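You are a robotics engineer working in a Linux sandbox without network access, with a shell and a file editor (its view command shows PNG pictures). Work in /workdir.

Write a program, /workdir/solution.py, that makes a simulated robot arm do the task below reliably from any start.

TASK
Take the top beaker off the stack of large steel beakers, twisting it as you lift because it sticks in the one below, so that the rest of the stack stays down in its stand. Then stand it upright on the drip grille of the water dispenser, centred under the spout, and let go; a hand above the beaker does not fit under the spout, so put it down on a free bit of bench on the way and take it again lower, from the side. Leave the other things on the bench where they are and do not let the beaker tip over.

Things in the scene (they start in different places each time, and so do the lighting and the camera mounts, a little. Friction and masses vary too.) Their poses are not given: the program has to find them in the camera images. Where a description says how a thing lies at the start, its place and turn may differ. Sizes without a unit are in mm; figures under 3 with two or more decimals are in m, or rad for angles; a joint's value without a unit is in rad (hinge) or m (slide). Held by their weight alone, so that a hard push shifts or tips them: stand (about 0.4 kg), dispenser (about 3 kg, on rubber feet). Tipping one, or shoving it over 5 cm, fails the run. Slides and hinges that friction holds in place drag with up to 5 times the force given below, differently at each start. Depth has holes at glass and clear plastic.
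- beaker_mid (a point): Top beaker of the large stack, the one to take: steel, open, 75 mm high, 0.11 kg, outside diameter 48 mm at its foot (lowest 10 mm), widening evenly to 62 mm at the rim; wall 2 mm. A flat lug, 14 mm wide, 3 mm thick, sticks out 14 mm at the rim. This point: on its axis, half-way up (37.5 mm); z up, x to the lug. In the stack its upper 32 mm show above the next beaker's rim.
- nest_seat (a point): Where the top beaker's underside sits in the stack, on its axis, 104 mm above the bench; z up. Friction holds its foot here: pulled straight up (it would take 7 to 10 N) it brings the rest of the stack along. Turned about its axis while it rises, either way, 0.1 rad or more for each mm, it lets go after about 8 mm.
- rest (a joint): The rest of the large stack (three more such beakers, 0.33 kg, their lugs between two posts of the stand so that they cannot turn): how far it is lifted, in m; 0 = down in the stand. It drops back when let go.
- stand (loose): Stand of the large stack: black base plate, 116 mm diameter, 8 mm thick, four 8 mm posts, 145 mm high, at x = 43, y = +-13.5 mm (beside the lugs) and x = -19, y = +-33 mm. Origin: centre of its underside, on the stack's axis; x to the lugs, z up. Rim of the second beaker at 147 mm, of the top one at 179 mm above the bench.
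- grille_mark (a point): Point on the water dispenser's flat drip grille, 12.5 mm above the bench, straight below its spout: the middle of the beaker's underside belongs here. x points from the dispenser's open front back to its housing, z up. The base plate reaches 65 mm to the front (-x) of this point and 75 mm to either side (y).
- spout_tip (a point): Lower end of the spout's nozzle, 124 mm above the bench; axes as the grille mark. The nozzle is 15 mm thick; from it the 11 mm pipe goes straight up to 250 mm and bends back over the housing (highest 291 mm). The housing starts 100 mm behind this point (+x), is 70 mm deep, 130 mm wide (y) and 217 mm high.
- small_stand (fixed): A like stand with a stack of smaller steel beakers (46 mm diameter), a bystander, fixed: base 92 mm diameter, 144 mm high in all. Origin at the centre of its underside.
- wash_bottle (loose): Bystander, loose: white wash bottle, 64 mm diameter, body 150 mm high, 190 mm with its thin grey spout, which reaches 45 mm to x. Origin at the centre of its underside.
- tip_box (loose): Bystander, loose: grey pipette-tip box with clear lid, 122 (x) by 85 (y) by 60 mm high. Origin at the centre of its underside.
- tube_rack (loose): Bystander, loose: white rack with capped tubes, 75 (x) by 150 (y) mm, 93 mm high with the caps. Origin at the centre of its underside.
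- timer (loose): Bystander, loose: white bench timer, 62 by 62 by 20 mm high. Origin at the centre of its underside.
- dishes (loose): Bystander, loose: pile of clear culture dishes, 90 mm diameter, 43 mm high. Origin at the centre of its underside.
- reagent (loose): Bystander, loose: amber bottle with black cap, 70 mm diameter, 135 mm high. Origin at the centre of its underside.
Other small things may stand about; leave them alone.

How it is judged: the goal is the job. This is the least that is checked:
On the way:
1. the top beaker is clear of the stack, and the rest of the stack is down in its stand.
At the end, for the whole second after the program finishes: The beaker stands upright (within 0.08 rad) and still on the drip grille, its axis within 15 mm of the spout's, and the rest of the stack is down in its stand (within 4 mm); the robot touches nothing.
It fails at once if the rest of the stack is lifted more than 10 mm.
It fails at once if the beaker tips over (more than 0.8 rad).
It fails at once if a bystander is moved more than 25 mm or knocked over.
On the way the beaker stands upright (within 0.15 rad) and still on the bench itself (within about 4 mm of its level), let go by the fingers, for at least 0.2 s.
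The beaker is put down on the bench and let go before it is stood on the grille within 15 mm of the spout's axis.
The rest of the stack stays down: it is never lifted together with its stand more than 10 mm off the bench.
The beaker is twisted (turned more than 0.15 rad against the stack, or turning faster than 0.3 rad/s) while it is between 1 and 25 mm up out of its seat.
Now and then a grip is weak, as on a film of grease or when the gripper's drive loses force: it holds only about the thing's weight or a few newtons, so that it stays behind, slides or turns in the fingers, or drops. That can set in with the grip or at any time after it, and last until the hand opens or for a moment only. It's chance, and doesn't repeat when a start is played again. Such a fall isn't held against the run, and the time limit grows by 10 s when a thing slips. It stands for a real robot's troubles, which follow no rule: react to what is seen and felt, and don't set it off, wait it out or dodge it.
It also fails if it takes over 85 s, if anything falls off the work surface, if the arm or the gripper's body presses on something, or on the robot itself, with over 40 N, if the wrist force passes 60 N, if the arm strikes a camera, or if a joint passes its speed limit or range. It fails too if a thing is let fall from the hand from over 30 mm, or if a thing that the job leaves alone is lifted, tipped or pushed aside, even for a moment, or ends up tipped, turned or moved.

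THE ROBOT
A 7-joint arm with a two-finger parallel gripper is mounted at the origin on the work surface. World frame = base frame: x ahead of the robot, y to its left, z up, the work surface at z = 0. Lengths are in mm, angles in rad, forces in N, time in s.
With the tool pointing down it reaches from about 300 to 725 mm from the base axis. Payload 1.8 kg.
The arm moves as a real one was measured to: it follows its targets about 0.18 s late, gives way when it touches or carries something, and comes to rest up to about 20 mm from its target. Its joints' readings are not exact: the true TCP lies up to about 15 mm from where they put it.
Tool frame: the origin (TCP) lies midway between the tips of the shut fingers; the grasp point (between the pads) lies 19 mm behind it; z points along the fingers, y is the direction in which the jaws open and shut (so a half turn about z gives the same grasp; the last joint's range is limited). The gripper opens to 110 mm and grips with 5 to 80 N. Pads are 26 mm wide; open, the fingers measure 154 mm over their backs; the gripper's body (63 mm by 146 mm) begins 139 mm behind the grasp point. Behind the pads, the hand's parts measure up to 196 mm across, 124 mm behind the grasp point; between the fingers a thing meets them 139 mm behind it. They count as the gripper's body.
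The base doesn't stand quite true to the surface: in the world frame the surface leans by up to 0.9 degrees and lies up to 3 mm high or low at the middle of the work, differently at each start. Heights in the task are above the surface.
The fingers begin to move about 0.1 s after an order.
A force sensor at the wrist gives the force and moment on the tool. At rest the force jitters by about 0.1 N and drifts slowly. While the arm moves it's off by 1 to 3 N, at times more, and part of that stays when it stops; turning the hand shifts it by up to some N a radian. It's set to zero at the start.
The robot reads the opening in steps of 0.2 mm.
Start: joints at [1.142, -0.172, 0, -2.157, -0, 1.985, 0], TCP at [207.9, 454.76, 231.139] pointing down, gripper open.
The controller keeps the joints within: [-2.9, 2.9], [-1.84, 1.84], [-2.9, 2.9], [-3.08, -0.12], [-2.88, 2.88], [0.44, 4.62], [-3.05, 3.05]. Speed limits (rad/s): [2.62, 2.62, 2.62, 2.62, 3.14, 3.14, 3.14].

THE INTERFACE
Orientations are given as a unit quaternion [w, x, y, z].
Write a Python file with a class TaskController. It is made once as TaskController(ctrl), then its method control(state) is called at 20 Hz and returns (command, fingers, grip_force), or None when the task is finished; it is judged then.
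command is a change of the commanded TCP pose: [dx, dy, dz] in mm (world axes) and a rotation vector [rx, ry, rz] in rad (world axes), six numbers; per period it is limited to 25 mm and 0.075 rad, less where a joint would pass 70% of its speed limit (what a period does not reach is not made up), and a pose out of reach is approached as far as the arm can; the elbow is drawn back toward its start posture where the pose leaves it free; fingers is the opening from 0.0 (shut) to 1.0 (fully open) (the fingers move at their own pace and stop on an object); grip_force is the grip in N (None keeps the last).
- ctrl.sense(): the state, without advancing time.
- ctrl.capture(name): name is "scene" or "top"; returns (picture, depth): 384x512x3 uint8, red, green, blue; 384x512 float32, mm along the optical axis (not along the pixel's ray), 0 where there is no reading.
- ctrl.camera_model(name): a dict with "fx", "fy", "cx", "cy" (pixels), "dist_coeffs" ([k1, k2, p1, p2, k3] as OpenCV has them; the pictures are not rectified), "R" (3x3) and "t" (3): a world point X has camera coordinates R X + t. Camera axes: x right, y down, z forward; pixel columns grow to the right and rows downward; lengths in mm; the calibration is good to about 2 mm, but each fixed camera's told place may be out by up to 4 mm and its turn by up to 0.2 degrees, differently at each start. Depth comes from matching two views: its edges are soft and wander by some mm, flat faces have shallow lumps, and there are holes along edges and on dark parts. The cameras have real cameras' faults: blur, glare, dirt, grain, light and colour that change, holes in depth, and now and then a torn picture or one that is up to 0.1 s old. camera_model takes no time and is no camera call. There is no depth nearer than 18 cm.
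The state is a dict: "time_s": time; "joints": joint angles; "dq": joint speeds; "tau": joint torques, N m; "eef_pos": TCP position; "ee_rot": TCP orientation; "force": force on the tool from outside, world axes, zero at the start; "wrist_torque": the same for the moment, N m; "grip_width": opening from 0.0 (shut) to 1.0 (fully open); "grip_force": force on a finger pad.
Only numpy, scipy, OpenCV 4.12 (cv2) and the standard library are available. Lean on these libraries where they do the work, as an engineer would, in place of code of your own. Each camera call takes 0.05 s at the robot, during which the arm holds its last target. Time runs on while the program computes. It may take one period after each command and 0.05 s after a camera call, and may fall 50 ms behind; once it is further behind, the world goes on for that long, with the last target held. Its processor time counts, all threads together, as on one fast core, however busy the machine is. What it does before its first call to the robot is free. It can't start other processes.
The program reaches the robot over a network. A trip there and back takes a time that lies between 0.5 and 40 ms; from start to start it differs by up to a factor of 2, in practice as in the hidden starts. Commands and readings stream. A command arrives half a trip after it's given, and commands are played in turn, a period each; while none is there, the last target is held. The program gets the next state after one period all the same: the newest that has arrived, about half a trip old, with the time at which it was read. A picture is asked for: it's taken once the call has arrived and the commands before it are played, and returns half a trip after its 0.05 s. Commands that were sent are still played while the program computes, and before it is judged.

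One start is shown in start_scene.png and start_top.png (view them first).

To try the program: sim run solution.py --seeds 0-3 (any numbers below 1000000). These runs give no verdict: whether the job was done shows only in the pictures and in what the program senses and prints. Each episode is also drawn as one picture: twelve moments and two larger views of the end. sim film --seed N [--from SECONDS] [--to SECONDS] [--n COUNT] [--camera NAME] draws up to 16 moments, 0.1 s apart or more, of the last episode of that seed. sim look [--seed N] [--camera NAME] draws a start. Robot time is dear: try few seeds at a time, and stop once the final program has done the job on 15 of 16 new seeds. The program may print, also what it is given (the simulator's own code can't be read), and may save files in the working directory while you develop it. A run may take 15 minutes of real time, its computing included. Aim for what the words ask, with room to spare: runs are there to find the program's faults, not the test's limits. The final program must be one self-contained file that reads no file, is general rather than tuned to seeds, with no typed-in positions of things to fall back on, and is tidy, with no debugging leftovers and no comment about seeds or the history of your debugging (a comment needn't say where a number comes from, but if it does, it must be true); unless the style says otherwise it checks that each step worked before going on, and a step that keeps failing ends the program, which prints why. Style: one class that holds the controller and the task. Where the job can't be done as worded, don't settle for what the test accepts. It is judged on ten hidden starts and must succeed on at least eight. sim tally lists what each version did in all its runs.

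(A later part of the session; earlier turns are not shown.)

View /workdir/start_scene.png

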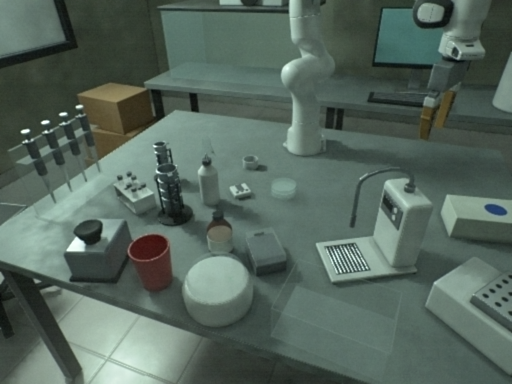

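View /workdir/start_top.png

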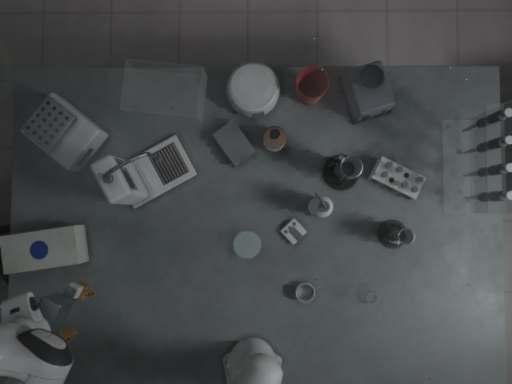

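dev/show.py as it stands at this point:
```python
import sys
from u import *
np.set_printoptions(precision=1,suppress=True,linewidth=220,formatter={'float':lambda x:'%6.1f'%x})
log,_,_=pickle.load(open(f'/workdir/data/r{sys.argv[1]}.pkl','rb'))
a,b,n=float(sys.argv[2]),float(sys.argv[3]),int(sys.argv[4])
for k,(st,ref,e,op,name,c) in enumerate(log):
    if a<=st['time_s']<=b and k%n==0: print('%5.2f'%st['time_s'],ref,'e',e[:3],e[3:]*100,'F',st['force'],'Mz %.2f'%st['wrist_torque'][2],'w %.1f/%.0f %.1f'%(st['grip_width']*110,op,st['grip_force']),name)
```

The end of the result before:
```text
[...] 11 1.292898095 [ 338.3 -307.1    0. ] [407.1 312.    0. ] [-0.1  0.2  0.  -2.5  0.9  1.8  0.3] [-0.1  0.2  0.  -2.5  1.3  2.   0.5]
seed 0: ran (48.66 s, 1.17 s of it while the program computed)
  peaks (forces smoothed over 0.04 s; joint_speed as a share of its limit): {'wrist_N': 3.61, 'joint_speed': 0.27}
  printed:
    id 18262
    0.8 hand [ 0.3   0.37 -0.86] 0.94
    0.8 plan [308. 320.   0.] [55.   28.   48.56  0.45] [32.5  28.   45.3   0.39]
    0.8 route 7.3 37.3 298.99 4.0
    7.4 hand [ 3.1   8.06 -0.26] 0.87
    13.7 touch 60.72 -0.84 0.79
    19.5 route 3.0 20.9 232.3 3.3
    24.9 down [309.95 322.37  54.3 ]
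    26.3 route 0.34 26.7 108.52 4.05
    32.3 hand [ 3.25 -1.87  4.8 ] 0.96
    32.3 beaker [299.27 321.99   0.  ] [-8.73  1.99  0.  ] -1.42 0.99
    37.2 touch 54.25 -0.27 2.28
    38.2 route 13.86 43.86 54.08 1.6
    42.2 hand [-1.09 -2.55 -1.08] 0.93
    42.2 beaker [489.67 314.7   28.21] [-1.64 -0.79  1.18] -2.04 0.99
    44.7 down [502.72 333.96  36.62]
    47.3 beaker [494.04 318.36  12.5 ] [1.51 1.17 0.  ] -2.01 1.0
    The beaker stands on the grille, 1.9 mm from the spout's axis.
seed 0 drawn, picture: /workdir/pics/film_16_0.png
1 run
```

View /workdir/pics/film_16_0.png

```bash
cd /workdir; python3 dev/show.py 18262 0 50 4
```

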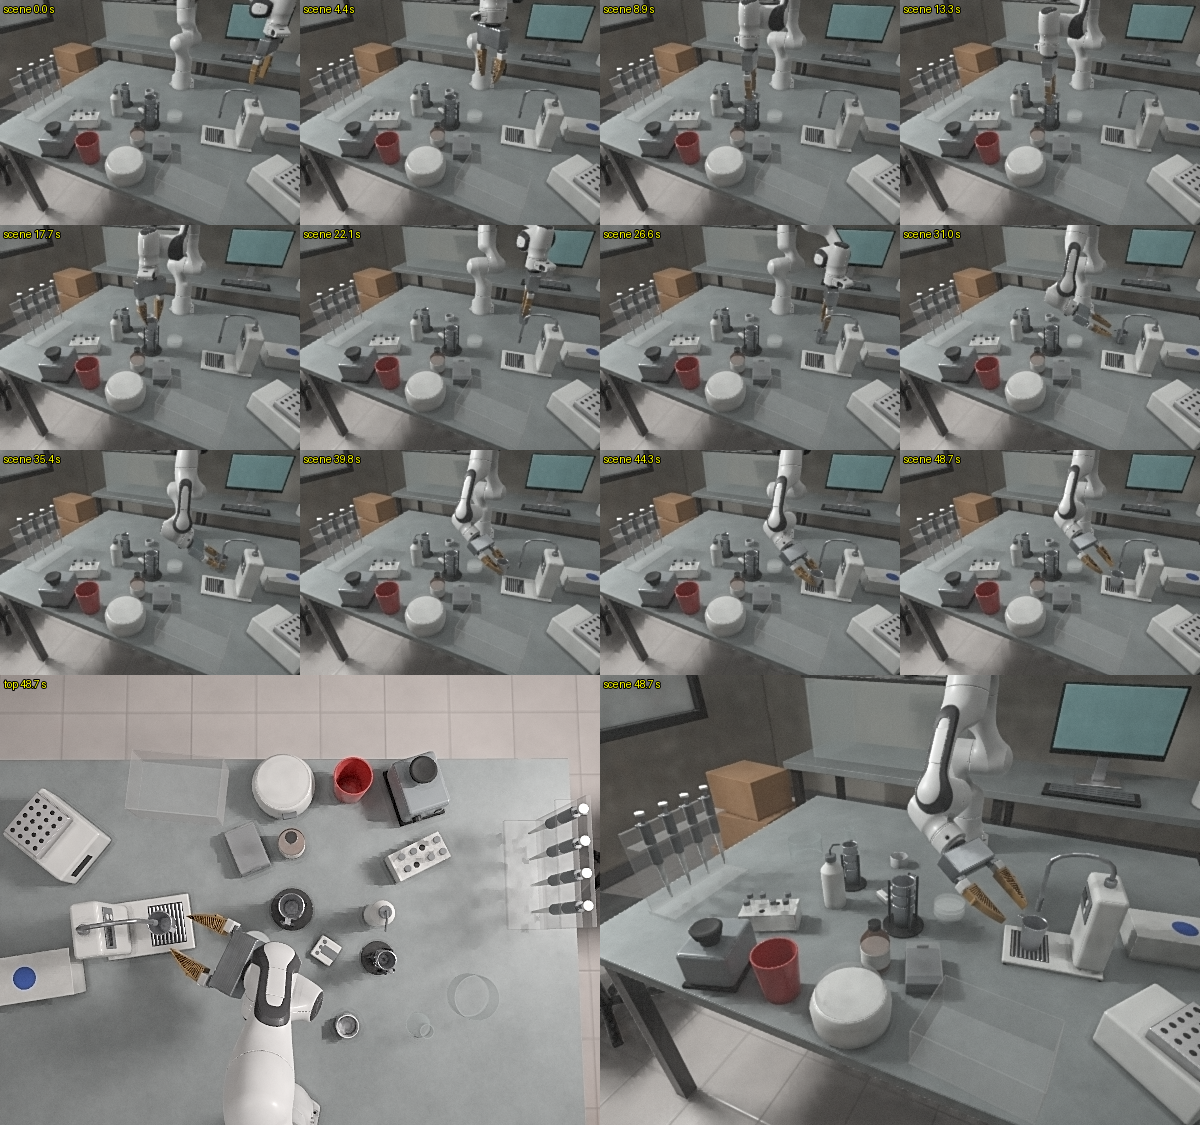

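```text
 0.04 [ 207.6  457.0  219.0] e [   0.0    0.0   -0.0] [  -0.0    0.0   -0.0] F [   0.2   -0.1    0.1] Mz 0.01 w 110.0/88 0.0 take_from_stack/travel
 1.88 [ 207.6  457.0  220.1] e [   0.0   -0.0    1.1] [  -0.0    0.0   -0.0] F [  -0.2    0.1    0.0] Mz 0.00 w 94.3/88 0.0 take_from_stack/travel
 2.08 [ 207.6  457.0  230.7] e [   0.0   -0.0   11.7] [  -0.0    0.0    0.0] F [   0.1    0.0   -0.1] Mz -0.00 w 88.1/88 0.0 take_from_stack/travel
 2.27 [ 209.0  456.5  259.0] e [   0.9   -1.5   38.5] [  -0.2    0.1   -0.6] F [   0.1    0.3   -0.8] Mz 0.01 w 88.1/88 0.0 take_from_stack/travel
 2.48 [ 221.9  451.1  287.3] e [  13.1   -8.3   47.4] [  -0.0   -0.0   -6.4] F [  -0.7    0.6   -1.1] Mz 0.00 w 88.1/88 0.0 take_from_stack/travel
 2.67 [ 256.9  434.2  297.9] e [  40.7  -22.1   21.9] [  -0.5   -0.1  -19.4] F [  -0.8    0.9    0.3] Mz 0.00 w 88.1/88 0.0 take_from_stack/travel
 2.88 [ 301.3  407.8  299.0] e [  55.9  -34.9    1.3] [  -1.3   -0.0  -27.3] F [  -0.3    0.3    0.9] Mz 0.01 w 88.1/88 0.0 take_from_stack/travel
 3.08 [ 344.0  375.7  299.0] e [  54.4  -39.5   -0.8] [  -1.6   -0.3  -29.1] F [   0.4    1.5    1.1] Mz 0.00 w 88.1/88 0.0 take_from_stack/travel
 3.27 [ 383.5  339.2  299.0] e [  50.7  -42.7    0.7] [  -1.3   -0.4  -29.4] F [   1.0   -0.3    0.5] Mz -0.00 w 88.1/88 0.0 take_from_stack/travel
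 3.48 [ 419.0  298.5  299.0] e [  47.7  -49.4    1.2] [  -1.1   -0.3  -29.6] F [   0.6    0.3   -0.7] Mz 0.01 w 88.1/88 0.0 take_from_stack/travel
 3.67 [ 450.3  254.0  299.0] e [  43.3  -56.0    1.0] [  -0.9   -0.3  -29.8] F [  -0.4   -0.7   -0.1] Mz -0.00 w 88.1/88 0.0 take_from_stack/travel
 3.88 [ 476.9  206.3  299.0] e [  37.6  -61.0    0.7] [  -0.7   -0.3  -29.8] F [   1.7    0.4    0.5] Mz -0.01 w 88.1/88 0.0 take_from_stack/travel
 4.08 [ 498.5  155.7  299.0] e [  31.3  -65.1    0.5] [  -0.7   -0.4  -29.9] F [   1.5   -1.2    1.0] Mz 0.00 w 88.1/88 0.0 take_from_stack/travel
 4.28 [ 514.7  102.8  299.0] e [  24.7  -68.7    0.4] [  -0.7   -0.4  -29.9] F [   1.2   -0.9    1.1] Mz 0.00 w 88.1/88 0.0 take_from_stack/travel
 4.47 [ 525.3   48.7  298.7] e [  17.7  -71.1   -0.0] [  -0.7   -0.4  -29.8] F [   1.2    0.4   -1.1] Mz 0.00 w 88.1/88 0.0 take_from_stack/travel
 4.67 [ 529.9    0.7  293.2] e [  10.0  -65.5   -5.4] [  -0.7   -0.4  -26.9] F [   0.7   -2.5   -0.1] Mz 0.00 w 88.1/88 0.0 take_from_stack/travel
 4.88 [ 530.5  -24.0  271.0] e [   5.9  -39.4  -25.0] [  -0.6   -0.8  -17.0] F [   0.6   -2.8    0.3] Mz -0.00 w 88.1/88 0.0 take_from_stack/travel
 5.08 [ 530.5  -28.5  237.4] e [   5.1  -11.3  -47.6] [  -0.2   -1.9   -6.4] F [   0.2   -2.8    0.0] Mz 0.00 w 88.1/88 0.0 take_from_stack/travel
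 5.28 [ 530.5  -28.7  214.9] e [   0.7   -3.1  -38.5] [   0.6   -1.7   -2.4] F [   0.3   -2.3   -0.1] Mz -0.01 w 88.1/88 0.0 take_from_stack/travel
 5.47 [ 530.5  -28.7  209.3] e [   0.4   -3.6  -10.5] [   1.4   -2.1   -1.5] F [   0.1   -0.9   -1.0] Mz -0.01 w 88.1/88 0.0 take_from_stack/travel
 5.67 [ 530.5  -28.7  209.0] e [   1.3   -1.6    0.6] [   1.6   -1.9   -1.0] F [   0.4   -0.8   -0.2] Mz -0.01 w 88.1/88 0.0 take_from_stack/settle/hold
 5.88 [ 530.5  -28.7  209.0] e [  -1.5    2.6   -0.5] [   1.4   -1.0   -0.0] F [   0.4   -1.5    0.3] Mz -0.02 w 88.1/88 0.0 take_from_stack/settle/hold
 6.08 [ 530.5  -28.7  209.0] e [  -2.3    2.0   -1.5] [   0.7   -0.4    0.6] F [   0.2   -0.9    0.2] Mz -0.01 w 88.1/88 0.0 take_from_stack/settle/hold
 6.28 [ 530.5  -28.7  209.0] e [  -1.0   -0.2   -0.7] [   0.3   -0.2    0.6] F [  -0.1   -1.0    0.0] Mz -0.01 w 88.1/88 0.0 take_from_stack/settle/hold
 6.47 [ 530.5  -28.7  209.0] e [   0.0   -0.7    0.0] [   0.2   -0.1    0.7] F [  -0.0   -0.7    0.2] Mz 0.01 w 88.1/88 0.0 take_from_stack/settle/hold
 6.67 [ 530.5  -28.7  209.0] e [   0.2   -0.1   -0.0] [   0.1   -0.0    1.0] F [   0.1   -1.0    0.2] Mz -0.01 w 88.1/88 0.0 take_from_stack/settle/hold
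 6.88 [ 530.5  -28.7  209.0] e [   0.1   -0.2   -0.2] [   0.1   -0.0    1.0] F [   0.1   -1.1    0.1] Mz -0.01 w 88.1/88 0.0 take_from_stack/settle/hold
 7.08 [ 530.5  -28.7  209.0] e [   0.1   -0.5   -0.2] [   0.1    0.0    1.0] F [   0.1   -0.9    0.0] Mz -0.01 w 88.1/88 0.0 take_from_stack/settle/hold
 7.48 [ 532.7  -23.1  203.4] e [  -0.7   -2.5   -5.5] [  -0.0    0.0    0.5] F [   0.3   -1.0   -0.0] Mz -0.01 w 88.1/88 0.0 take_from_stack/move
 7.68 [ 530.7  -28.3  191.9] e [  -2.6   -6.6  -14.6] [  -0.0    0.2    0.1] F [  -0.2   -0.7    0.7] Mz -0.02 w 88.1/88 0.0 take_from_stack/move
 7.88 [ 530.5  -28.7  191.0] e [   0.1   -1.7   -5.2] [  -0.1    0.3    0.0] F [   0.1   -1.0    0.3] Mz -0.01 w 88.1/88 0.0 take_from_stack/settle/hold
 8.08 [ 530.5  -28.7  191.0] e [   2.8    0.6   -0.1] [  -0.1   -0.1    0.1] F [   0.2   -1.1   -0.2] Mz 0.00 w 88.1/88 0.0 take_from_stack/settle/hold
 8.28 [ 530.5  -28.7  191.0] e [   2.0   -1.2   -0.3] [  -0.1    0.1   -0.2] F [   0.2   -1.0    0.0] Mz -0.01 w 88.1/88 0.0 take_from_stack/settle/hold
 8.48 [ 530.5  -28.7  191.0] e [   1.8   -1.5   -0.4] [  -0.1    0.2   -0.2] F [   0.1   -1.1    0.3] Mz -0.00 w 88.1/88 0.0 take_from_stack/settle/hold
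 8.68 [ 530.5  -28.7  191.0] e [   1.8   -0.2   -0.4] [  -0.1    0.2   -0.0] F [   0.1   -1.2   -0.2] Mz -0.01 w 88.1/88 0.0 take_from_stack/settle/hold
 8.88 [ 530.5  -28.7  191.0] e [   1.8   -0.0   -0.5] [  -0.1    0.2    0.1] F [   0.1   -1.1   -0.1] Mz -0.02 w 88.1/88 0.0 take_from_stack/settle/hold
 9.08 [ 530.5  -28.7  191.0] e [   1.8   -0.5   -0.5] [  -0.0    0.2    0.0] F [  -0.1   -1.1    0.1] Mz -0.01 w 88.1/88 0.0 take_from_stack/settle/hold
 9.28 [ 530.5  -28.7  190.6] e [   1.8   -0.5   -0.9] [  -0.0    0.2    0.0] F [   0.1   -1.1    0.1] Mz -0.01 w 88.1/88 0.0 take_from_stack/move
 9.48 [ 530.5  -28.7  184.8] e [   1.8   -0.2   -6.3] [  -0.0    0.2    0.1] F [   0.1   -1.1    0.2] Mz -0.01 w 88.1/88 0.0 take_from_stack/move
 9.68 [ 530.5  -28.7  175.0] e [   0.4   -0.1  -13.1] [  -0.0    0.2    0.1] F [   0.3   -1.2    0.5] Mz -0.01 w 88.1/88 0.0 take_from_stack/move
 9.88 [ 530.5  -28.7  165.2] e [  -2.8    0.2  -15.0] [   0.1    0.0    0.0] F [   0.0   -1.3    0.1] Mz 0.00 w 88.1/88 0.0 take_from_stack/move
10.08 [ 530.5  -28.7  159.4] e [  -4.1    0.4   -9.5] [   0.1   -0.2   -0.0] F [   0.5   -0.6   -0.1] Mz -0.02 w 88.1/88 0.0 take_from_stack/move
10.28 [ 530.5  -28.7  159.0] e [  -2.3    0.3   -1.2] [   0.1   -0.4   -0.0] F [   0.1   -1.2   -0.4] Mz -0.02 w 88.1/88 0.0 take_from_stack/settle/hold
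10.48 [ 530.5  -28.7  159.0] e [  -1.5    0.3    0.7] [   0.0   -0.4    0.0] F [   0.3   -1.0    0.1] Mz -0.01 w 88.1/88 0.0 take_from_stack/settle/hold
10.68 [ 530.5  -28.7  159.0] e [  -2.1    0.3    0.6] [   0.0   -0.2    0.0] F [   0.4   -1.0    0.3] Mz -0.02 w 88.1/88 0.0 take_from_stack/settle/hold
10.88 [ 530.5  -28.7  159.0] e [  -2.0    0.2    1.0] [   0.0   -0.2    0.0] F [   0.1   -1.0    0.5] Mz -0.00 w 88.1/88 0.0 take_from_stack/settle/hold
11.08 [ 530.5  -28.7  159.0] e [  -1.7    0.2    1.6] [   0.0   -0.3    0.0] F [   0.2   -1.2   -0.1] Mz -0.01 w 88.1/88 0.0 take_from_stack/settle/hold
11.28 [ 530.5  -28.7  159.0] e [  -1.4    0.2    1.5] [  -0.0   -0.2   -0.0] F [   0.1   -1.2   -0.1] Mz -0.01 w 88.1/88 0.0 take_from_stack/settle/hold
11.48 [ 530.5  -28.7  159.0] e [  -0.8    0.1    0.5] [  -0.0   -0.1   -0.0] F [   0.1   -1.0   -0.3] Mz -0.01 w 88.1/88 0.0 take_from_stack/settle/hold
11.68 [ 530.5  -28.7  159.0] e [  -0.2   -0.0   -0.2] [  -0.0    0.0   -0.0] F [   0.2   -1.0    0.3] Mz -0.01 w 88.1/88 0.0 take_from_stack/grasp/mean_force/hold
11.88 [ 530.5  -28.7  159.0] e [   0.2   -0.1   -0.2] [  -0.0    0.0   -0.0] F [   0.1   -1.1   -0.1] Mz -0.01 w 88.1/86 0.0 take_from_stack/grasp/hold
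12.08 [ 530.5  -28.7  159.0] e [   0.3   -0.1   -0.1] [  -0.0   -0.0   -0.0] F [   0.2   -1.1    0.1] Mz -0.01 w 86.1/83 0.0 take_from_stack/grasp/hold
12.28 [ 530.5  -28.7  159.0] e [   0.3   -0.1   -0.1] [  -0.0   -0.0   -0.0] F [   0.3   -1.1   -0.1] Mz -0.01 w 83.1/80 0.0 take_from_stack/grasp/hold
12.48 [ 530.5  -28.7  159.0] e [   0.3   -0.1   -0.1] [  -0.0   -0.0   -0.0] F [   0.3   -1.0    0.1] Mz 0.00 w 79.9/77 0.0 take_from_stack/grasp/hold
12.68 [ 530.5  -28.7  159.0] e [   0.3   -0.1   -0.1] [  -0.0   -0.0   -0.0] F [   0.4   -1.0   -0.1] Mz -0.00 w 76.7/74 0.0 take_from_stack/grasp/hold
12.88 [ 530.5  -28.7  159.0] e [   0.3   -0.1   -0.1] [  -0.0   -0.0   -0.0] F [   0.3   -1.0    0.1] Mz -0.00 w 73.4/70 0.0 take_from_stack/grasp/hold
13.08 [ 530.5  -28.7  159.0] e [   0.3   -0.1   -0.1] [  -0.0   -0.0   -0.0] F [   0.3   -1.0    0.1] Mz -0.02 w 70.2/67 0.0 take_from_stack/grasp/hold
13.28 [ 530.5  -28.7  159.0] e [   0.3   -0.2   -0.1] [  -0.1   -0.0   -0.0] F [   0.3   -1.1    0.1] Mz -0.01 w 66.9/64 0.0 take_from_stack/grasp/hold
13.48 [ 530.5  -28.7  159.0] e [   0.2   -0.2   -0.1] [  -0.1    0.0   -0.0] F [   0.4   -0.8   -0.1] Mz -0.01 w 63.7/61 0.2 take_from_stack/grasp/hold
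13.68 [ 530.5  -28.7  159.0] e [  -0.8   -0.4   -0.3] [  -0.1    0.3   -0.0] F [   1.1   -0.9   -0.4] Mz -0.02 w 60.7/0 0.8 take_from_stack/grasp/hold
13.88 [ 530.5  -28.7  159.0] e [  -0.8   -0.4   -0.3] [  -0.1    0.3   -0.0] F [   0.7   -1.0   -0.1] Mz -0.01 w 57.7/0 34.9 take_from_stack/grasp/hold
14.08 [ 530.5  -28.7  159.0] e [  -0.9   -0.4   -0.3] [  -0.1    0.3   -0.0] F [   0.6   -1.0    0.1] Mz -0.01 w 57.7/0 34.9 take_from_stack/grasp/hold
14.28 [ 531.4  -28.3  159.6] e [   0.0    0.0    0.2] [   0.0    0.0    4.2] F [   0.5   -0.9    0.0] Mz -0.01 w 57.7/0 34.9 take_from_stack/twist_out
14.48 [ 531.4  -28.3  160.4] e [  -0.0    0.1    1.1] [  -0.0    0.0   15.7] F [  -0.1   -0.8    0.7] Mz -0.07 w 57.7/0 34.9 take_from_stack/twist_out
14.68 [ 531.4  -28.3  161.5] e [  -0.0    0.1    2.1] [  -0.2    0.0   20.7] F [  -0.0   -1.0    0.4] Mz -0.05 w 57.7/0 34.9 take_from_stack/twist_out
14.88 [ 531.4  -28.3  162.5] e [  -0.1    0.2    3.0] [  -0.3    0.1   22.1] F [  -0.2   -1.7   -0.5] Mz -0.05 w 57.7/0 34.9 take_from_stack/twist_out
15.08 [ 531.4  -28.3  163.5] e [  -0.1    0.1    3.9] [  -0.3    0.1   22.6] F [  -0.2   -0.3   -0.6] Mz -0.03 w 57.7/0 34.9 take_from_stack/twist_out
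15.28 [ 531.4  -28.3  164.5] e [  -0.0    0.1    4.8] [  -0.2    0.2   22.8] F [   0.6   -0.5   -1.3] Mz -0.05 w 57.7/0 34.9 take_from_stack/twist_out
15.48 [ 531.4  -28.3  165.5] e [   1.4   -0.0    5.7] [  -0.2   -0.2   22.8] F [   0.2   -0.7   -2.0] Mz -0.04 w 57.7/0 34.9 take_from_stack/twist_out
15.68 [ 531.4  -28.3  166.6] e [   2.9   -0.2    5.9] [  -0.2   -0.7   22.9] F [   1.1   -0.8   -3.9] Mz -0.03 w 57.7/0 35.0 take_from_stack/twist_out
15.88 [ 531.4  -28.3  167.6] e [   2.1   -0.2    3.8] [  -0.2   -0.8   22.9] F [   1.0   -0.4   -3.6] Mz -0.04 w 57.7/0 35.0 take_from_stack/twist_out
16.08 [ 531.4  -28.3  168.6] e [  -0.5   -0.4    0.2] [  -0.3   -0.4   22.9] F [   1.0   -1.7   -1.2] Mz -0.00 w 57.7/0 34.9 take_from_stack/twist_out
16.28 [ 531.4  -28.3  169.6] e [  -1.4   -0.4   -1.7] [  -0.3   -0.2   22.9] F [   0.2   -1.5   -1.2] Mz -0.01 w 57.7/0 35.0 take_from_stack/twist_out
16.48 [ 531.4  -28.3  170.6] e [  -1.3   -0.5   -0.7] [  -0.3   -0.1   22.9] F [   0.7   -1.1   -1.5] Mz -0.01 w 57.7/0 34.9 take_from_stack/twist_out
16.68 [ 531.4  -28.3  171.6] e [  -1.1   -0.4    0.4] [  -0.3   -0.2   22.9] F [  -0.4   -0.8   -1.1] Mz -0.00 w 57.7/0 34.9 take_from_stack/twist_out
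16.88 [ 531.4  -28.3  172.7] e [  -1.0   -0.4    1.5] [  -0.4   -0.1   23.0] F [   1.2   -1.1   -1.0] Mz -0.02 w 57.7/0 34.9 take_from_stack/twist_out
17.08 [ 531.4  -28.3  173.3] e [  -1.1   -0.5    1.8] [  -0.4   -0.0   16.2] F [   0.8   -1.2   -0.4] Mz -0.02 w 57.7/0 34.9 take_from_stack/twist_out
17.28 [ 531.4  -28.3  173.3] e [  -0.6   -0.5    0.7] [  -0.5    0.0    5.4] F [   0.4   -0.5   -1.0] Mz -0.00 w 57.7/0 34.9 take_from_stack/twist_out/hold
17.48 [ 531.4  -28.3  173.3] e [  -0.5   -0.7   -0.3] [  -0.5    0.1    1.9] F [   0.6   -0.7   -1.5] Mz -0.01 w 57.7/0 34.9 take_from_stack/twist_out/hold
17.68 [ 531.4  -28.3  173.4] e [  -0.4   -1.3   -0.3] [  -0.5    0.1    0.7] F [   0.1   -0.5   -1.1] Mz 0.00 w 57.7/0 34.9 take_from_stack/twist_out/move
17.88 [ 531.4  -28.3  175.1] e [  -0.3   -1.4    1.5] [  -0.3    0.0    0.2] F [   0.4   -0.4   -1.1] Mz -0.01 w 57.7/0 34.9 take_from_stack/twist_out/move
18.08 [ 531.4  -28.3  178.1] e [  -0.0   -1.2    4.1] [  -0.2   -0.0    0.0] F [   0.7   -0.4   -1.4] Mz -0.01 w 57.7/0 34.9 take_from_stack/twist_out/move
18.28 [ 531.4  -28.3  181.0] e [   0.3   -1.2    4.6] [  -0.2   -0.1   -0.1] F [   0.9   -0.4   -1.3] Mz -0.01 w 57.7/0 34.9 take_from_stack/twist_out/move
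18.48 [ 531.4  -28.3  183.6] e [   0.5   -1.4    3.5] [  -0.2   -0.1   -0.1] F [   0.4   -0.4   -1.4] Mz -0.00 w 57.7/0 34.9 take_from_stack/twist_out/move
18.68 [ 531.4  -28.3  185.0] e [   0.7   -1.5    1.9] [  -0.2   -0.1   -0.1] F [   0.0    0.2   -1.0] Mz -0.00 w 57.7/0 34.9 take_from_stack/twist_out/move
18.88 [ 531.4  -28.3  194.3] e [   0.8   -1.5   10.0] [  -0.2   -0.2   -0.1] F [   0.3    0.2   -1.2] Mz -0.00 w 57.7/0 34.9 take_from_stack/twist_out/move
19.08 [ 531.4  -28.3  210.3] e [   1.0   -1.4   20.9] [  -0.1   -0.4   -0.2] F [  -0.3    0.1   -2.1] Mz -0.00 w 57.7/0 34.9 take_from_stack/twist_out/move
19.28 [ 531.4  -28.3  225.6] e [   0.4   -1.5   20.8] [  -0.1   -0.3   -0.2] F [  -0.6    0.1   -1.5] Mz 0.00 w 57.7/0 34.9 take_from_stack/twist_out/move
19.48 [ 531.4  -28.3  232.3] e [  -0.0   -1.6    9.3] [  -0.1    0.1   -0.3] F [  -0.3    0.0   -1.0] Mz 0.00 w 57.7/0 34.9 take_from_stack/twist_out/move
19.68 [ 531.4  -27.7  232.3] e [  -0.4   -0.3   -0.8] [  -0.1    0.4   -0.1] F [  -0.1    0.4   -0.6] Mz 0.00 w 57.7/0 34.9 put_on_bench/travel
19.88 [ 530.8  -18.2  232.3] e [  -0.4    9.7   -1.1] [  -0.1    0.3    1.7] F [  -0.1   -0.1   -1.0] Mz 0.00 w 57.7/0 34.9 put_on_bench/travel
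20.08 [ 527.2   15.8  232.3] e [  -3.7   39.0   -0.9] [  -0.0    0.1    6.9] F [   0.0   -0.9   -1.7] Mz -0.01 w 57.7/0 34.9 put_on_bench/travel
20.28 [ 516.6   66.1  232.3] e [ -14.3   65.0   -0.4] [   0.3   -0.2   11.5] F [   0.2   -1.9   -0.3] Mz -0.00 w 57.7/0 34.9 put_on_bench/travel
20.48 [ 499.0  117.0  232.3] e [ -27.9   65.8    0.2] [   0.7   -0.4   11.9] F [  -0.4   -0.2   -0.6] Mz -0.00 w 57.7/0 34.9 put_on_bench/travel
20.68 [ 475.3  164.6  232.3] e [ -35.8   59.6    0.1] [   1.5   -0.4   11.1] F [   1.4    0.3   -2.3] Mz 0.00 w 57.7/0 34.9 put_on_bench/travel
20.88 [ 445.9  208.2  232.3] e [ -40.5   56.3   -1.1] [   1.9   -0.3   11.5] F [   0.8   -0.1   -1.3] Mz -0.00 w 57.7/0 34.9 put_on_bench/travel
21.08 [ 411.7  246.9  232.3] e [ -44.4   51.7   -1.8] [   1.7   -0.3   12.7] F [   0.8   -0.6   -1.0] Mz 0.00 w 57.7/0 34.9 put_on_bench/travel
21.28 [ 373.4  280.1  232.2] e [ -47.9   45.2   -1.9] [   1.4   -0.5   13.6] F [   0.1    1.7   -0.7] Mz -0.00 w 57.7/0 34.9 put_on_bench/travel
21.48 [ 335.9  305.2  228.3] e [ -47.4   35.8   -5.3] [   1.2   -0.6   12.8] F [  -0.6    0.2   -1.0] Mz 0.01 w 57.7/0 34.9 put_on_bench/travel
21.68 [ 313.3  317.4  209.2] e [ -30.6   21.7  -22.5] [   1.2   -0.7    8.8] F [  -0.5    2.0   -0.6] Mz -0.00 w 57.7/0 34.9 put_on_bench/travel
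< truncated lines 101-120 >
...  0.2    0.1] Mz -0.00 w 88.1/88 0.0 put_on_bench/move
25.88 [ 309.6  321.6   74.9] e [   0.1   -0.1   21.3] [  -0.0   -0.0   -0.0] F [  -0.3    0.2    0.3] Mz 0.00 w 88.1/88 0.0 put_on_bench/move
26.08 [ 309.6  321.6   98.3] e [  -1.1   -1.4   40.2] [  -0.4    0.4   -0.0] F [  -0.8   -0.2   -0.3] Mz 0.00 w 88.1/88 0.0 put_on_bench/move
26.28 [ 309.6  321.6  108.5] e [  -2.0   -2.1   27.2] [  -0.4    0.5   -0.0] F [  -0.7    0.7    0.2] Mz 0.00 w 88.1/88 0.0 put_on_bench/move
26.48 [ 309.5  321.3  108.5] e [  -2.7   -2.8    3.3] [  -0.8    1.1   -0.2] F [  -0.1    0.3    1.6] Mz -0.01 w 88.1/88 0.0 take_from_side/travel
26.68 [ 308.5  317.9  108.5] e [  -2.2   -4.6   -1.5] [  -0.7    2.4   -3.7] F [  -0.7    0.5   -0.3] Mz 0.01 w 88.1/88 0.0 take_from_side/travel
26.88 [ 304.4  306.3  108.5] e [  -4.6  -10.9   -0.3] [   0.2    6.1  -14.0] F [  -1.0    0.8    0.1] Mz 0.01 w 88.1/88 0.0 take_from_side/travel
27.08 [ 297.0  290.8  108.5] e [  -8.2  -14.5    1.7] [   1.2    9.9  -23.6] F [   0.3    0.0    0.2] Mz 0.01 w 88.1/88 0.0 take_from_side/travel
27.28 [ 288.4  277.3  108.5] e [  -9.5  -14.8    1.7] [   0.4   10.8  -26.8] F [   0.4    0.2   -0.6] Mz -0.01 w 88.1/88 0.0 take_from_side/travel
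27.48 [ 279.6  266.9  108.5] e [ -12.0  -11.7    0.5] [  -0.4   11.3  -27.2] F [   0.0    0.5    0.8] Mz -0.00 w 88.1/88 0.0 take_from_side/travel
27.68 [ 271.2  259.6  108.5] e [ -12.2   -9.3   -1.0] [  -0.9   12.0  -27.2] F [  -0.2   -0.2   -0.9] Mz 0.00 w 88.1/88 0.0 take_from_side/travel
27.88 [ 264.0  254.9  108.5] e [ -11.7   -8.2   -3.7] [  -1.2   12.8  -27.0] F [   0.2   -0.3   -0.0] Mz -0.01 w 88.1/88 0.0 take_from_side/travel
28.08 [ 258.5  252.8  108.5] e [ -11.1   -6.0   -3.9] [  -1.2   13.3  -26.7] F [   1.2    0.1    0.6] Mz -0.01 w 88.1/88 0.0 take_from_side/travel
28.28 [ 255.3  252.7  108.5] e [  -7.7   -2.1   -0.8] [  -1.0   13.7  -26.3] F [  -0.1    0.1    0.0] Mz -0.01 w 88.1/88 0.0 take_from_side/travel
28.48 [ 254.7  254.1  108.5] e [  -2.7    1.2    1.1] [  -0.6   14.1  -25.8] F [  -0.3   -0.4   -0.3] Mz -0.01 w 88.1/88 0.0 take_from_side/travel
28.68 [ 257.3  256.4  108.5] e [   2.1    2.7    0.7] [  -0.1   14.8  -25.2] F [   0.8   -0.2    0.2] Mz -0.01 w 88.1/88 0.0 take_from_side/travel
28.88 [ 263.2  259.0  108.5] e [   6.8    3.2    0.1] [   0.5   15.5  -24.6] F [  -0.7   -1.0   -0.1] Mz -0.01 w 88.1/88 0.0 take_from_side/travel
29.08 [ 272.4  261.2  108.5] e [  11.6    3.1    0.3] [   1.3   15.9  -24.0] F [   0.4   -0.2    0.2] Mz -0.00 w 88.1/88 0.0 take_from_side/travel
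29.28 [ 285.1  262.3  108.5] e [  16.4    1.9    0.7] [   2.2   16.2  -23.5] F [  -0.8   -1.1   -0.4] Mz -0.00 w 88.1/88 0.0 take_from_side/travel
29.48 [ 300.5  261.7  107.4] e [  20.6   -0.2   -0.3] [   3.2   16.0  -22.4] F [   0.4    0.1   -0.5] Mz 0.01 w 88.1/88 0.0 take_from_side/travel
29.68 [ 314.1  259.7   98.0] e [  19.8   -2.2   -9.4] [   3.4   13.3  -18.0] F [  -0.5   -0.5   -1.1] Mz -0.02 w 88.1/88 0.0 take_from_side/travel
29.88 [ 319.5  258.6   78.4] e [  11.1   -1.1  -23.4] [   2.0    7.3   -8.9] F [   0.6   -0.9   -0.5] Mz -0.02 w 88.1/88 0.0 take_from_side/travel
30.08 [ 320.1  258.5   67.8] e [   7.1    1.6  -17.6] [   0.9    1.3   -2.0] F [   0.4   -1.0   -0.4] Mz -0.06 w 88.1/88 0.0 take_from_side/travel
30.28 [ 320.1  258.5   66.3] e [  10.3    1.1   -4.1] [   0.7   -2.6    0.0] F [   0.2   -0.6   -0.9] Mz 0.04 w 88.1/88 0.0 take_from_side/travel
30.48 [ 320.1  258.5   66.3] e [   6.3   -0.7   -0.7] [   0.4   -2.4   -0.2] F [  -0.0   -0.5   -0.5] Mz -0.01 w 88.1/88 0.0 take_from_side/settle/hold
30.68 [ 320.1  258.5   66.3] e [   0.7   -0.9   -2.6] [  -0.0   -1.1   -0.1] F [  -0.0   -0.7    0.1] Mz -0.03 w 88.1/88 0.0 take_from_side/settle/hold
30.88 [ 320.1  258.5   66.3] e [  -0.5   -0.4   -3.2] [  -0.4   -0.5   -0.1] F [  -0.0   -0.6   -0.1] Mz -0.02 w 88.1/88 0.0 take_from_side/settle/hold
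31.08 [ 320.1  258.5   66.3] e [  -0.2   -0.6   -3.0] [  -0.7   -0.3   -0.2] F [   0.1   -0.8   -0.3] Mz -0.01 w 88.1/88 0.0 take_from_side/settle/hold
31.28 [ 320.1  258.5   66.3] e [   0.2   -1.0   -2.3] [  -0.8   -0.3   -0.3] F [   0.1   -0.2   -0.5] Mz -0.01 w 88.1/88 0.0 take_from_side/settle/hold
31.48 [ 320.1  258.5   66.3] e [  -0.5   -0.6   -1.0] [  -0.4   -0.1   -0.2] F [  -0.0   -0.5   -0.1] Mz -0.01 w 88.1/88 0.0 take_from_side/settle/hold
31.68 [ 320.1  258.5   66.3] e [  -1.1   -0.4   -0.4] [  -0.2    0.0   -0.1] F [   0.0   -0.5   -0.2] Mz -0.01 w 88.1/88 0.0 take_from_side/settle/hold
31.88 [ 322.9  257.4   70.6] e [  -2.2    0.3   -0.7] [  -0.2    0.2    0.1] F [   0.1   -0.5   -0.3] Mz -0.01 w 88.1/88 0.0 take_from_side/move
32.57 [ 316.4  268.0   63.9] e [  -8.6   10.6   -7.2] [  -0.1    0.2   -0.0] F [   0.1   -0.8    0.0] Mz -0.01 w 88.1/88 0.0 take_from_side/move
32.77 [ 308.1  281.6   55.1] e [ -14.8   17.6  -12.3] [  -0.1    0.3    0.3] F [   1.0   -1.0    0.4] Mz -0.05 w 88.1/88 0.0 take_from_side/move
32.97 [ 306.4  285.6   52.7] e [  -6.5    7.6   -5.6] [  -0.4    0.1    0.2] F [   0.0   -0.5   -0.8] Mz -0.00 w 88.1/88 0.0 take_from_side/move
33.17 [ 304.4  295.8   47.2] e [  -1.5   12.0   -5.3] [  -0.3   -0.4   -0.2] F [   0.4   -0.5   -0.4] Mz 0.04 w 88.1/88 0.0 take_from_side/move
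33.37 [ 301.7  309.5   39.8] e [  -6.0   19.1  -10.6] [  -0.3    0.1    0.6] F [   0.3   -1.7    0.3] Mz -0.02 w 88.1/88 0.0 take_from_side/move
33.57 [ 299.1  323.1   32.4] e [  -6.6   18.8  -12.1] [  -0.2    0.4    0.7] F [   0.7   -1.0    0.0] Mz -0.03 w 88.1/88 0.0 take_from_side/move
33.77 [ 296.7  335.0   25.9] e [  -2.4   15.8   -9.8] [  -0.0    0.1    0.1] F [   1.1   -0.8   -0.5] Mz -0.01 w 88.1/88 0.0 take_from_side/move
33.97 [ 296.0  338.5   24.1] e [   3.2    7.6   -3.6] [   0.1   -0.2   -0.1] F [  -0.2   -0.4   -0.2] Mz -0.00 w 88.1/88 0.0 take_from_side/settle/hold
34.17 [ 296.0  338.5   24.1] e [   6.0    3.1   -0.0] [   0.1   -0.5   -0.3] F [  -0.3   -0.6   -0.6] Mz 0.02 w 88.1/88 0.0 take_from_side/settle/hold
34.37 [ 296.0  338.5   24.1] e [   2.2    2.6   -0.6] [   0.1    0.0   -0.1] F [   0.3   -1.0    0.1] Mz -0.02 w 88.1/88 0.0 take_from_side/settle/hold
34.57 [ 296.0  338.5   24.1] e [  -0.5    1.5   -1.1] [  -0.0    0.4    0.0] F [  -0.1   -0.7   -0.0] Mz -0.03 w 88.1/88 0.0 take_from_side/settle/hold
34.77 [ 296.0  338.5   24.1] e [   0.2    0.5   -0.3] [   0.0    0.2   -0.1] F [   0.2   -0.4   -0.3] Mz -0.01 w 88.1/88 0.0 take_from_side/grasp/mean_force/hold
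34.97 [ 296.0  338.5   24.1] e [   0.7    0.1    0.5] [   0.0    0.0   -0.2] F [   0.2   -0.7   -0.4] Mz -0.01 w 88.1/87 0.0 take_from_side/grasp/hold
35.17 [ 296.0  338.5   24.1] e [   0.7   -0.1    0.6] [   0.1    0.0   -0.2] F [   0.1   -0.5   -0.5] Mz -0.03 w 86.9/84 0.0 take_from_side/grasp/hold
35.37 [ 296.0  338.5   24.1] e [   0.8   -0.3    0.7] [   0.1    0.1   -0.3] F [   0.2   -0.5   -0.2] Mz -0.00 w 83.9/81 0.0 take_from_side/grasp/hold
35.57 [ 296.0  338.5   24.1] e [   1.0   -0.4    0.8] [   0.1    0.1   -0.3] F [   0.1   -0.8   -0.3] Mz -0.01 w 80.6/78 0.0 take_from_side/grasp/hold
35.77 [ 296.0  338.5   24.1] e [   1.1   -0.5    0.9] [   0.2    0.1   -0.4] F [   0.1   -0.8   -0.3] Mz -0.01 w 77.4/74 0.0 take_from_side/grasp/hold
35.97 [ 296.0  338.5   24.1] e [   1.2   -0.6    1.0] [   0.2    0.1   -0.4] F [   0.1   -0.8   -0.3] Mz -0.00 w 74.2/71 0.0 take_from_side/grasp/hold
36.17 [ 296.0  338.5   24.1] e [   1.3   -0.7    1.0] [   0.2    0.1   -0.4] F [   0.2   -0.8   -0.1] Mz -0.02 w 70.9/68 0.0 take_from_side/grasp/hold
36.37 [ 296.0  338.5   24.1] e [   1.4   -0.8    1.1] [   0.2    0.1   -0.5] F [   0.1   -0.7   -0.3] Mz -0.01 w 67.7/65 0.0 take_from_side/grasp/hold
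36.57 [ 296.0  338.5   24.1] e [   1.5   -0.9    1.2] [   0.3    0.2   -0.5] F [   0.0   -0.6   -0.2] Mz -0.01 w 64.7/62 0.0 take_from_side/grasp/hold
36.77 [ 296.0  338.5   24.1] e [   1.4   -1.0    1.2] [   0.3    0.2   -0.5] F [   0.2   -0.7   -0.3] Mz -0.04 w 61.5/58 0.1 take_from_side/grasp/hold
36.97 [ 296.0  338.5   24.1] e [   0.9   -1.1    1.2] [   0.3    0.3   -0.5] F [   0.3   -0.6   -0.2] Mz -0.06 w 58.2/55 0.1 take_from_side/grasp/hold
37.17 [ 296.0  338.5   24.1] e [   0.9   -1.1    1.2] [   0.3    0.3   -0.5] F [   0.3   -0.7   -0.1] Mz -0.06 w 55.0/52 0.7 take_from_side/grasp/hold
37.37 [ 296.0  338.5   24.1] e [   0.9   -1.2    1.2] [   0.3    0.3   -0.5] F [   0.1   -1.1    1.2] Mz 0.02 w 52.0/0 34.7 take_from_side/grasp/hold
37.57 [ 296.0  338.5   24.1] e [   0.9   -1.3    1.1] [   0.3    0.3   -0.5] F [   0.2   -1.2    0.2] Mz 0.02 w 52.0/0 34.7 take_from_side/grasp/hold
37.77 [ 295.1  339.8   26.0] e [   0.0   -0.0    3.0] [  -0.0   -0.0   -0.0] F [   0.0   -1.1   -0.2] Mz -0.00 w 52.0/0 34.7 put_on_grille/move
37.97 [ 295.1  339.8   43.0] e [   0.0   -0.1   20.0] [  -0.0    0.0   -0.0] F [   0.0   -0.9   -0.8] Mz -0.00 w 52.0/0 34.8 put_on_grille/move
38.17 [ 295.1  339.8   53.0] e [  -1.8   -0.7   27.6] [  -0.1    0.7   -0.1] F [  -0.7   -0.6   -1.5] Mz 0.06 w 52.0/0 34.8 put_on_grille/move
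38.37 [ 295.7  339.6   53.0] e [ -10.8   -2.5   16.1] [  -0.0    2.0    0.6] F [   0.4   -1.0   -0.9] Mz -0.09 w 52.0/0 34.8 put_on_grille/travel
38.57 [ 304.4  337.2   53.3] e [  -3.6   -4.7    6.5] [   0.0    1.9   -2.0] F [   0.3   -0.2   -0.7] Mz -0.05 w 52.0/0 34.8 put_on_grille/travel
38.77 [ 336.3  326.7   53.9] e [  32.3  -13.5    3.5] [  -0.4    0.3  -12.2] F [   0.1   -0.2   -1.5] Mz 0.06 w 52.0/0 34.8 put_on_grille/travel
38.97 [ 383.4  305.4   54.1] e [  63.5  -27.2    0.4] [  -1.1   -1.0  -22.5] F [  -0.1    0.6   -1.2] Mz 0.15 w 52.0/0 34.8 put_on_grille/travel
39.17 [ 427.3  278.3   54.1] e [  60.4  -35.1   -1.0] [   0.0   -0.1  -23.3] F [  -1.3    0.6   -2.1] Mz -0.02 w 52.0/0 34.8 put_on_grille/travel
39.37 [ 454.2  257.4   54.1] e [  40.6  -29.0   -1.5] [   1.0    0.0  -16.9] F [  -0.5   -0.9   -1.1] Mz -0.09 w 52.0/0 34.8 put_on_grille/travel
39.57 [ 461.4  251.1   54.1] e [  17.9  -11.9   -2.8] [   0.3   -0.5   -7.2] F [  -0.3   -1.1   -1.7] Mz -0.12 w 52.0/0 34.8 put_on_grille/travel
39.77 [ 461.9  250.7   54.1] e [   8.3   -3.1   -3.3] [  -0.3   -0.8   -2.4] F [  -0.3   -1.2   -1.6] Mz -0.04 w 52.0/0 34.8 put_on_grille/travel
39.97 [ 465.4  258.2   54.1] e [   8.7    5.7   -3.8] [  -0.6   -0.9   -1.0] F [  -0.3   -0.6   -1.6] Mz 0.01 w 52.0/0 34.8 put_on_grille/move
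40.17 [ 473.4  275.7   54.1] e [  12.9   22.9   -4.6] [  -1.0   -1.0    0.8] F [   0.1   -1.1   -1.3] Mz -0.05 w 52.0/0 34.8 put_on_grille/move
40.37 [ 481.8  293.8   54.1] e [  16.9   27.9   -5.5] [  -0.8   -0.7    1.3] F [  -0.7   -0.9   -1.5] Mz 0.01 w 52.0/0 34.8 put_on_grille/move
40.57 [ 490.1  312.0   54.1] e [  17.0   24.5   -6.0] [  -0.3   -0.0    0.3] F [  -0.0   -0.7   -1.4] Mz 0.03 w 52.0/0 34.8 put_on_grille/move
40.77 [ 497.5  327.9   54.1] e [  14.2   21.3   -3.8] [  -0.1    0.2   -0.2] F [  -0.0   -0.6   -1.5] Mz -0.01 w 52.0/0 34.8 put_on_grille/move
40.97 [ 499.5  332.4   54.1] e [   7.0   10.0   -0.7] [   0.1    0.2   -0.4] F [   0.4   -0.8   -1.7] Mz -0.01 w 52.0/0 34.8 put_on_grille/settle/hold
41.17 [ 499.5  332.4   54.1] e [   2.3    1.4    1.8] [   0.1    0.1   -0.7] F [   0.1   -0.2   -1.7] Mz -0.01 w 52.0/0 34.8 put_on_grille/settle/hold
41.37 [ 499.5  332.4   54.1] e [   0.7    1.2    2.4] [   0.1    0.0   -0.4] F [  -0.1   -0.7   -1.8] Mz -0.02 w 52.0/0 34.8 put_on_grille/settle/hold
41.57 [ 499.5  332.4   54.1] e [   0.1    1.0    2.2] [   0.1    0.0   -0.1] F [   0.1   -0.8   -1.4] Mz -0.01 w 52.0/0 34.8 put_on_grille/settle/hold
41.77 [ 498.7  330.1   53.0] e [   0.4   -0.6    1.9] [   0.1    0.1   -0.3] F [  -0.3   -0.4   -1.4] Mz 0.00 w 52.0/0 34.8 put_on_grille/move
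42.47 [ 501.1  332.2   53.0] e [   2.6    1.5    1.8] [   0.1    0.1   -0.3] F [  -0.2   -0.8   -1.6] Mz 0.00 w 52.0/0 34.8 put_on_grille/move
42.67 [ 501.3  332.4   53.0] e [   1.0    1.0    0.8] [   0.2    0.5   -0.2] F [   0.2   -0.9   -1.4] Mz -0.02 w 52.0/0 34.8 put_on_grille/settle/hold
42.87 [ 501.3  332.4   53.0] e [  -0.1   -0.1   -0.0] [   0.3    0.7   -0.3] F [   0.2   -0.4   -1.4] Mz -0.01 w 52.0/0 34.8 put_on_grille/settle/hold
43.07 [ 501.3  332.4   53.0] e [  -0.2    0.2    0.2] [   0.3    0.7   -0.3] F [  -0.1   -0.5   -1.4] Mz -0.01 w 52.0/0 34.8 put_on_grille/set_down/mean_force/hold
43.27 [ 501.3  332.4   52.1] e [  -0.4    0.6   -0.5] [   0.4    0.7   -0.2] F [  -0.2   -0.6   -1.4] Mz -0.01 w 52.0/0 34.8 put_on_grille/set_down
43.47 [ 501.3  332.4   48.5] e [  -0.5    0.7   -4.0] [   0.4    0.6   -0.1] F [   0.0   -0.5   -1.6] Mz -0.00 w 52.0/0 34.8 put_on_grille/set_down
43.67 [ 501.3  332.4   44.9] e [  -0.5    0.5   -7.1] [   0.4    0.4    0.1] F [   0.1   -0.9   -1.2] Mz -0.02 w 52.0/0 34.8 put_on_grille/set_down
43.87 [ 501.3  332.4   41.3] e [   0.9    1.0   -7.1] [   0.5   -0.2    0.3] F [  -0.4   -1.2   -1.2] Mz 0.02 w 52.0/0 34.8 put_on_grille/set_down
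44.07 [ 501.3  332.4   37.7] e [   1.5    1.5   -6.2] [   0.5   -1.0    0.5] F [  -0.1   -1.0   -1.5] Mz 0.01 w 52.0/0 34.8 put_on_grille/set_down
44.27 [ 501.3  332.4   34.1] e [   0.6    1.3   -5.5] [   0.5   -1.6    0.7] F [   0.0   -0.6   -1.6] Mz -0.00 w 52.0/0 34.8 put_on_grille/set_down
44.47 [ 501.3  332.4   30.5] e [  -0.2   -0.1   -6.3] [  -0.1   -1.9    0.8] F [  -0.0   -0.4   -0.9] Mz -0.00 w 52.0/0 34.8 put_on_grille/set_down
44.67 [ 501.3  332.4   30.8] e [  -1.4   -1.6   -5.8] [  -0.8   -0.8    0.5] F [  -0.4   -1.2    1.4] Mz 0.06 w 52.0/0 34.7 put_on_grille/set_down
44.87 [ 501.3  332.4   30.8] e [  -1.7   -2.0   -5.8] [  -0.9   -0.1    0.2] F [  -0.5   -0.8    0.7] Mz 0.07 w 52.0/0 34.7 put_on_grille/set_down/hold
45.07 [ 501.3  332.4   30.8] e [  -1.7   -2.0   -5.8] [  -0.9   -0.1    0.2] F [  -0.2   -0.7   -0.3] Mz 0.00 w 57.0/88 0.0 put_on_grille/set_down/hold
45.27 [ 501.3  332.4   30.8] e [  -1.3   -1.9   -5.1] [  -0.9   -0.2    0.2] F [  -0.3   -0.6   -0.3] Mz -0.02 w 87.4/88 0.0 put_on_grille/set_down/hold
45.47 [ 501.6  332.3   36.8] e [  -0.9   -2.0    1.2] [   0.0   -0.0   -0.0] F [  -0.2   -0.8   -0.4] Mz -0.01 w 88.1/88 0.0 put_on_grille/move
45.67 [ 496.0  320.2   43.8] e [  -6.7  -13.6    8.3] [   0.0    0.0    0.1] F [  -0.6   -0.3   -0.5] Mz 0.03 w 88.1/88 0.0 put_on_grille/move
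45.87 [ 488.6  304.2   53.2] e [ -17.3  -23.2   18.5] [   0.4    0.1    1.0] F [   0.2   -0.4   -0.7] Mz -0.02 w 88.1/88 0.0 put_on_grille/move
46.07 [ 481.3  288.1   62.6] e [ -21.7  -23.6   25.0] [   1.2    0.7    0.6] F [   0.3   -0.8   -0.9] Mz -0.02 w 88.1/88 0.0 put_on_grille/move
46.27 [ 473.9  272.1   72.0] e [ -20.5  -19.8   22.3] [   1.5    2.1   -0.0] F [   0.6   -1.3   -0.5] Mz -0.02 w 88.1/88 0.0 put_on_grille/move
46.47 [ 469.6  262.7   77.5] e [ -13.8  -12.3   13.1] [   1.1    2.0   -0.1] F [   1.0    0.1   -1.1] Mz 0.00 w 88.1/88 0.0 put_on_grille/move
46.67 [ 469.3  262.1   77.9] e [  -5.3   -2.2    1.9] [   0.6    1.6    0.2] F [  -0.6   -0.7    0.1] Mz -0.01 w 88.1/88 0.0 put_on_grille/hold
46.87 [ 469.3  262.1   77.9] e [   1.6   -1.6   -1.3] [   0.0    0.4    0.1] F [  -0.2   -0.1   -0.3] Mz 0.01 w 88.1/88 0.0
```

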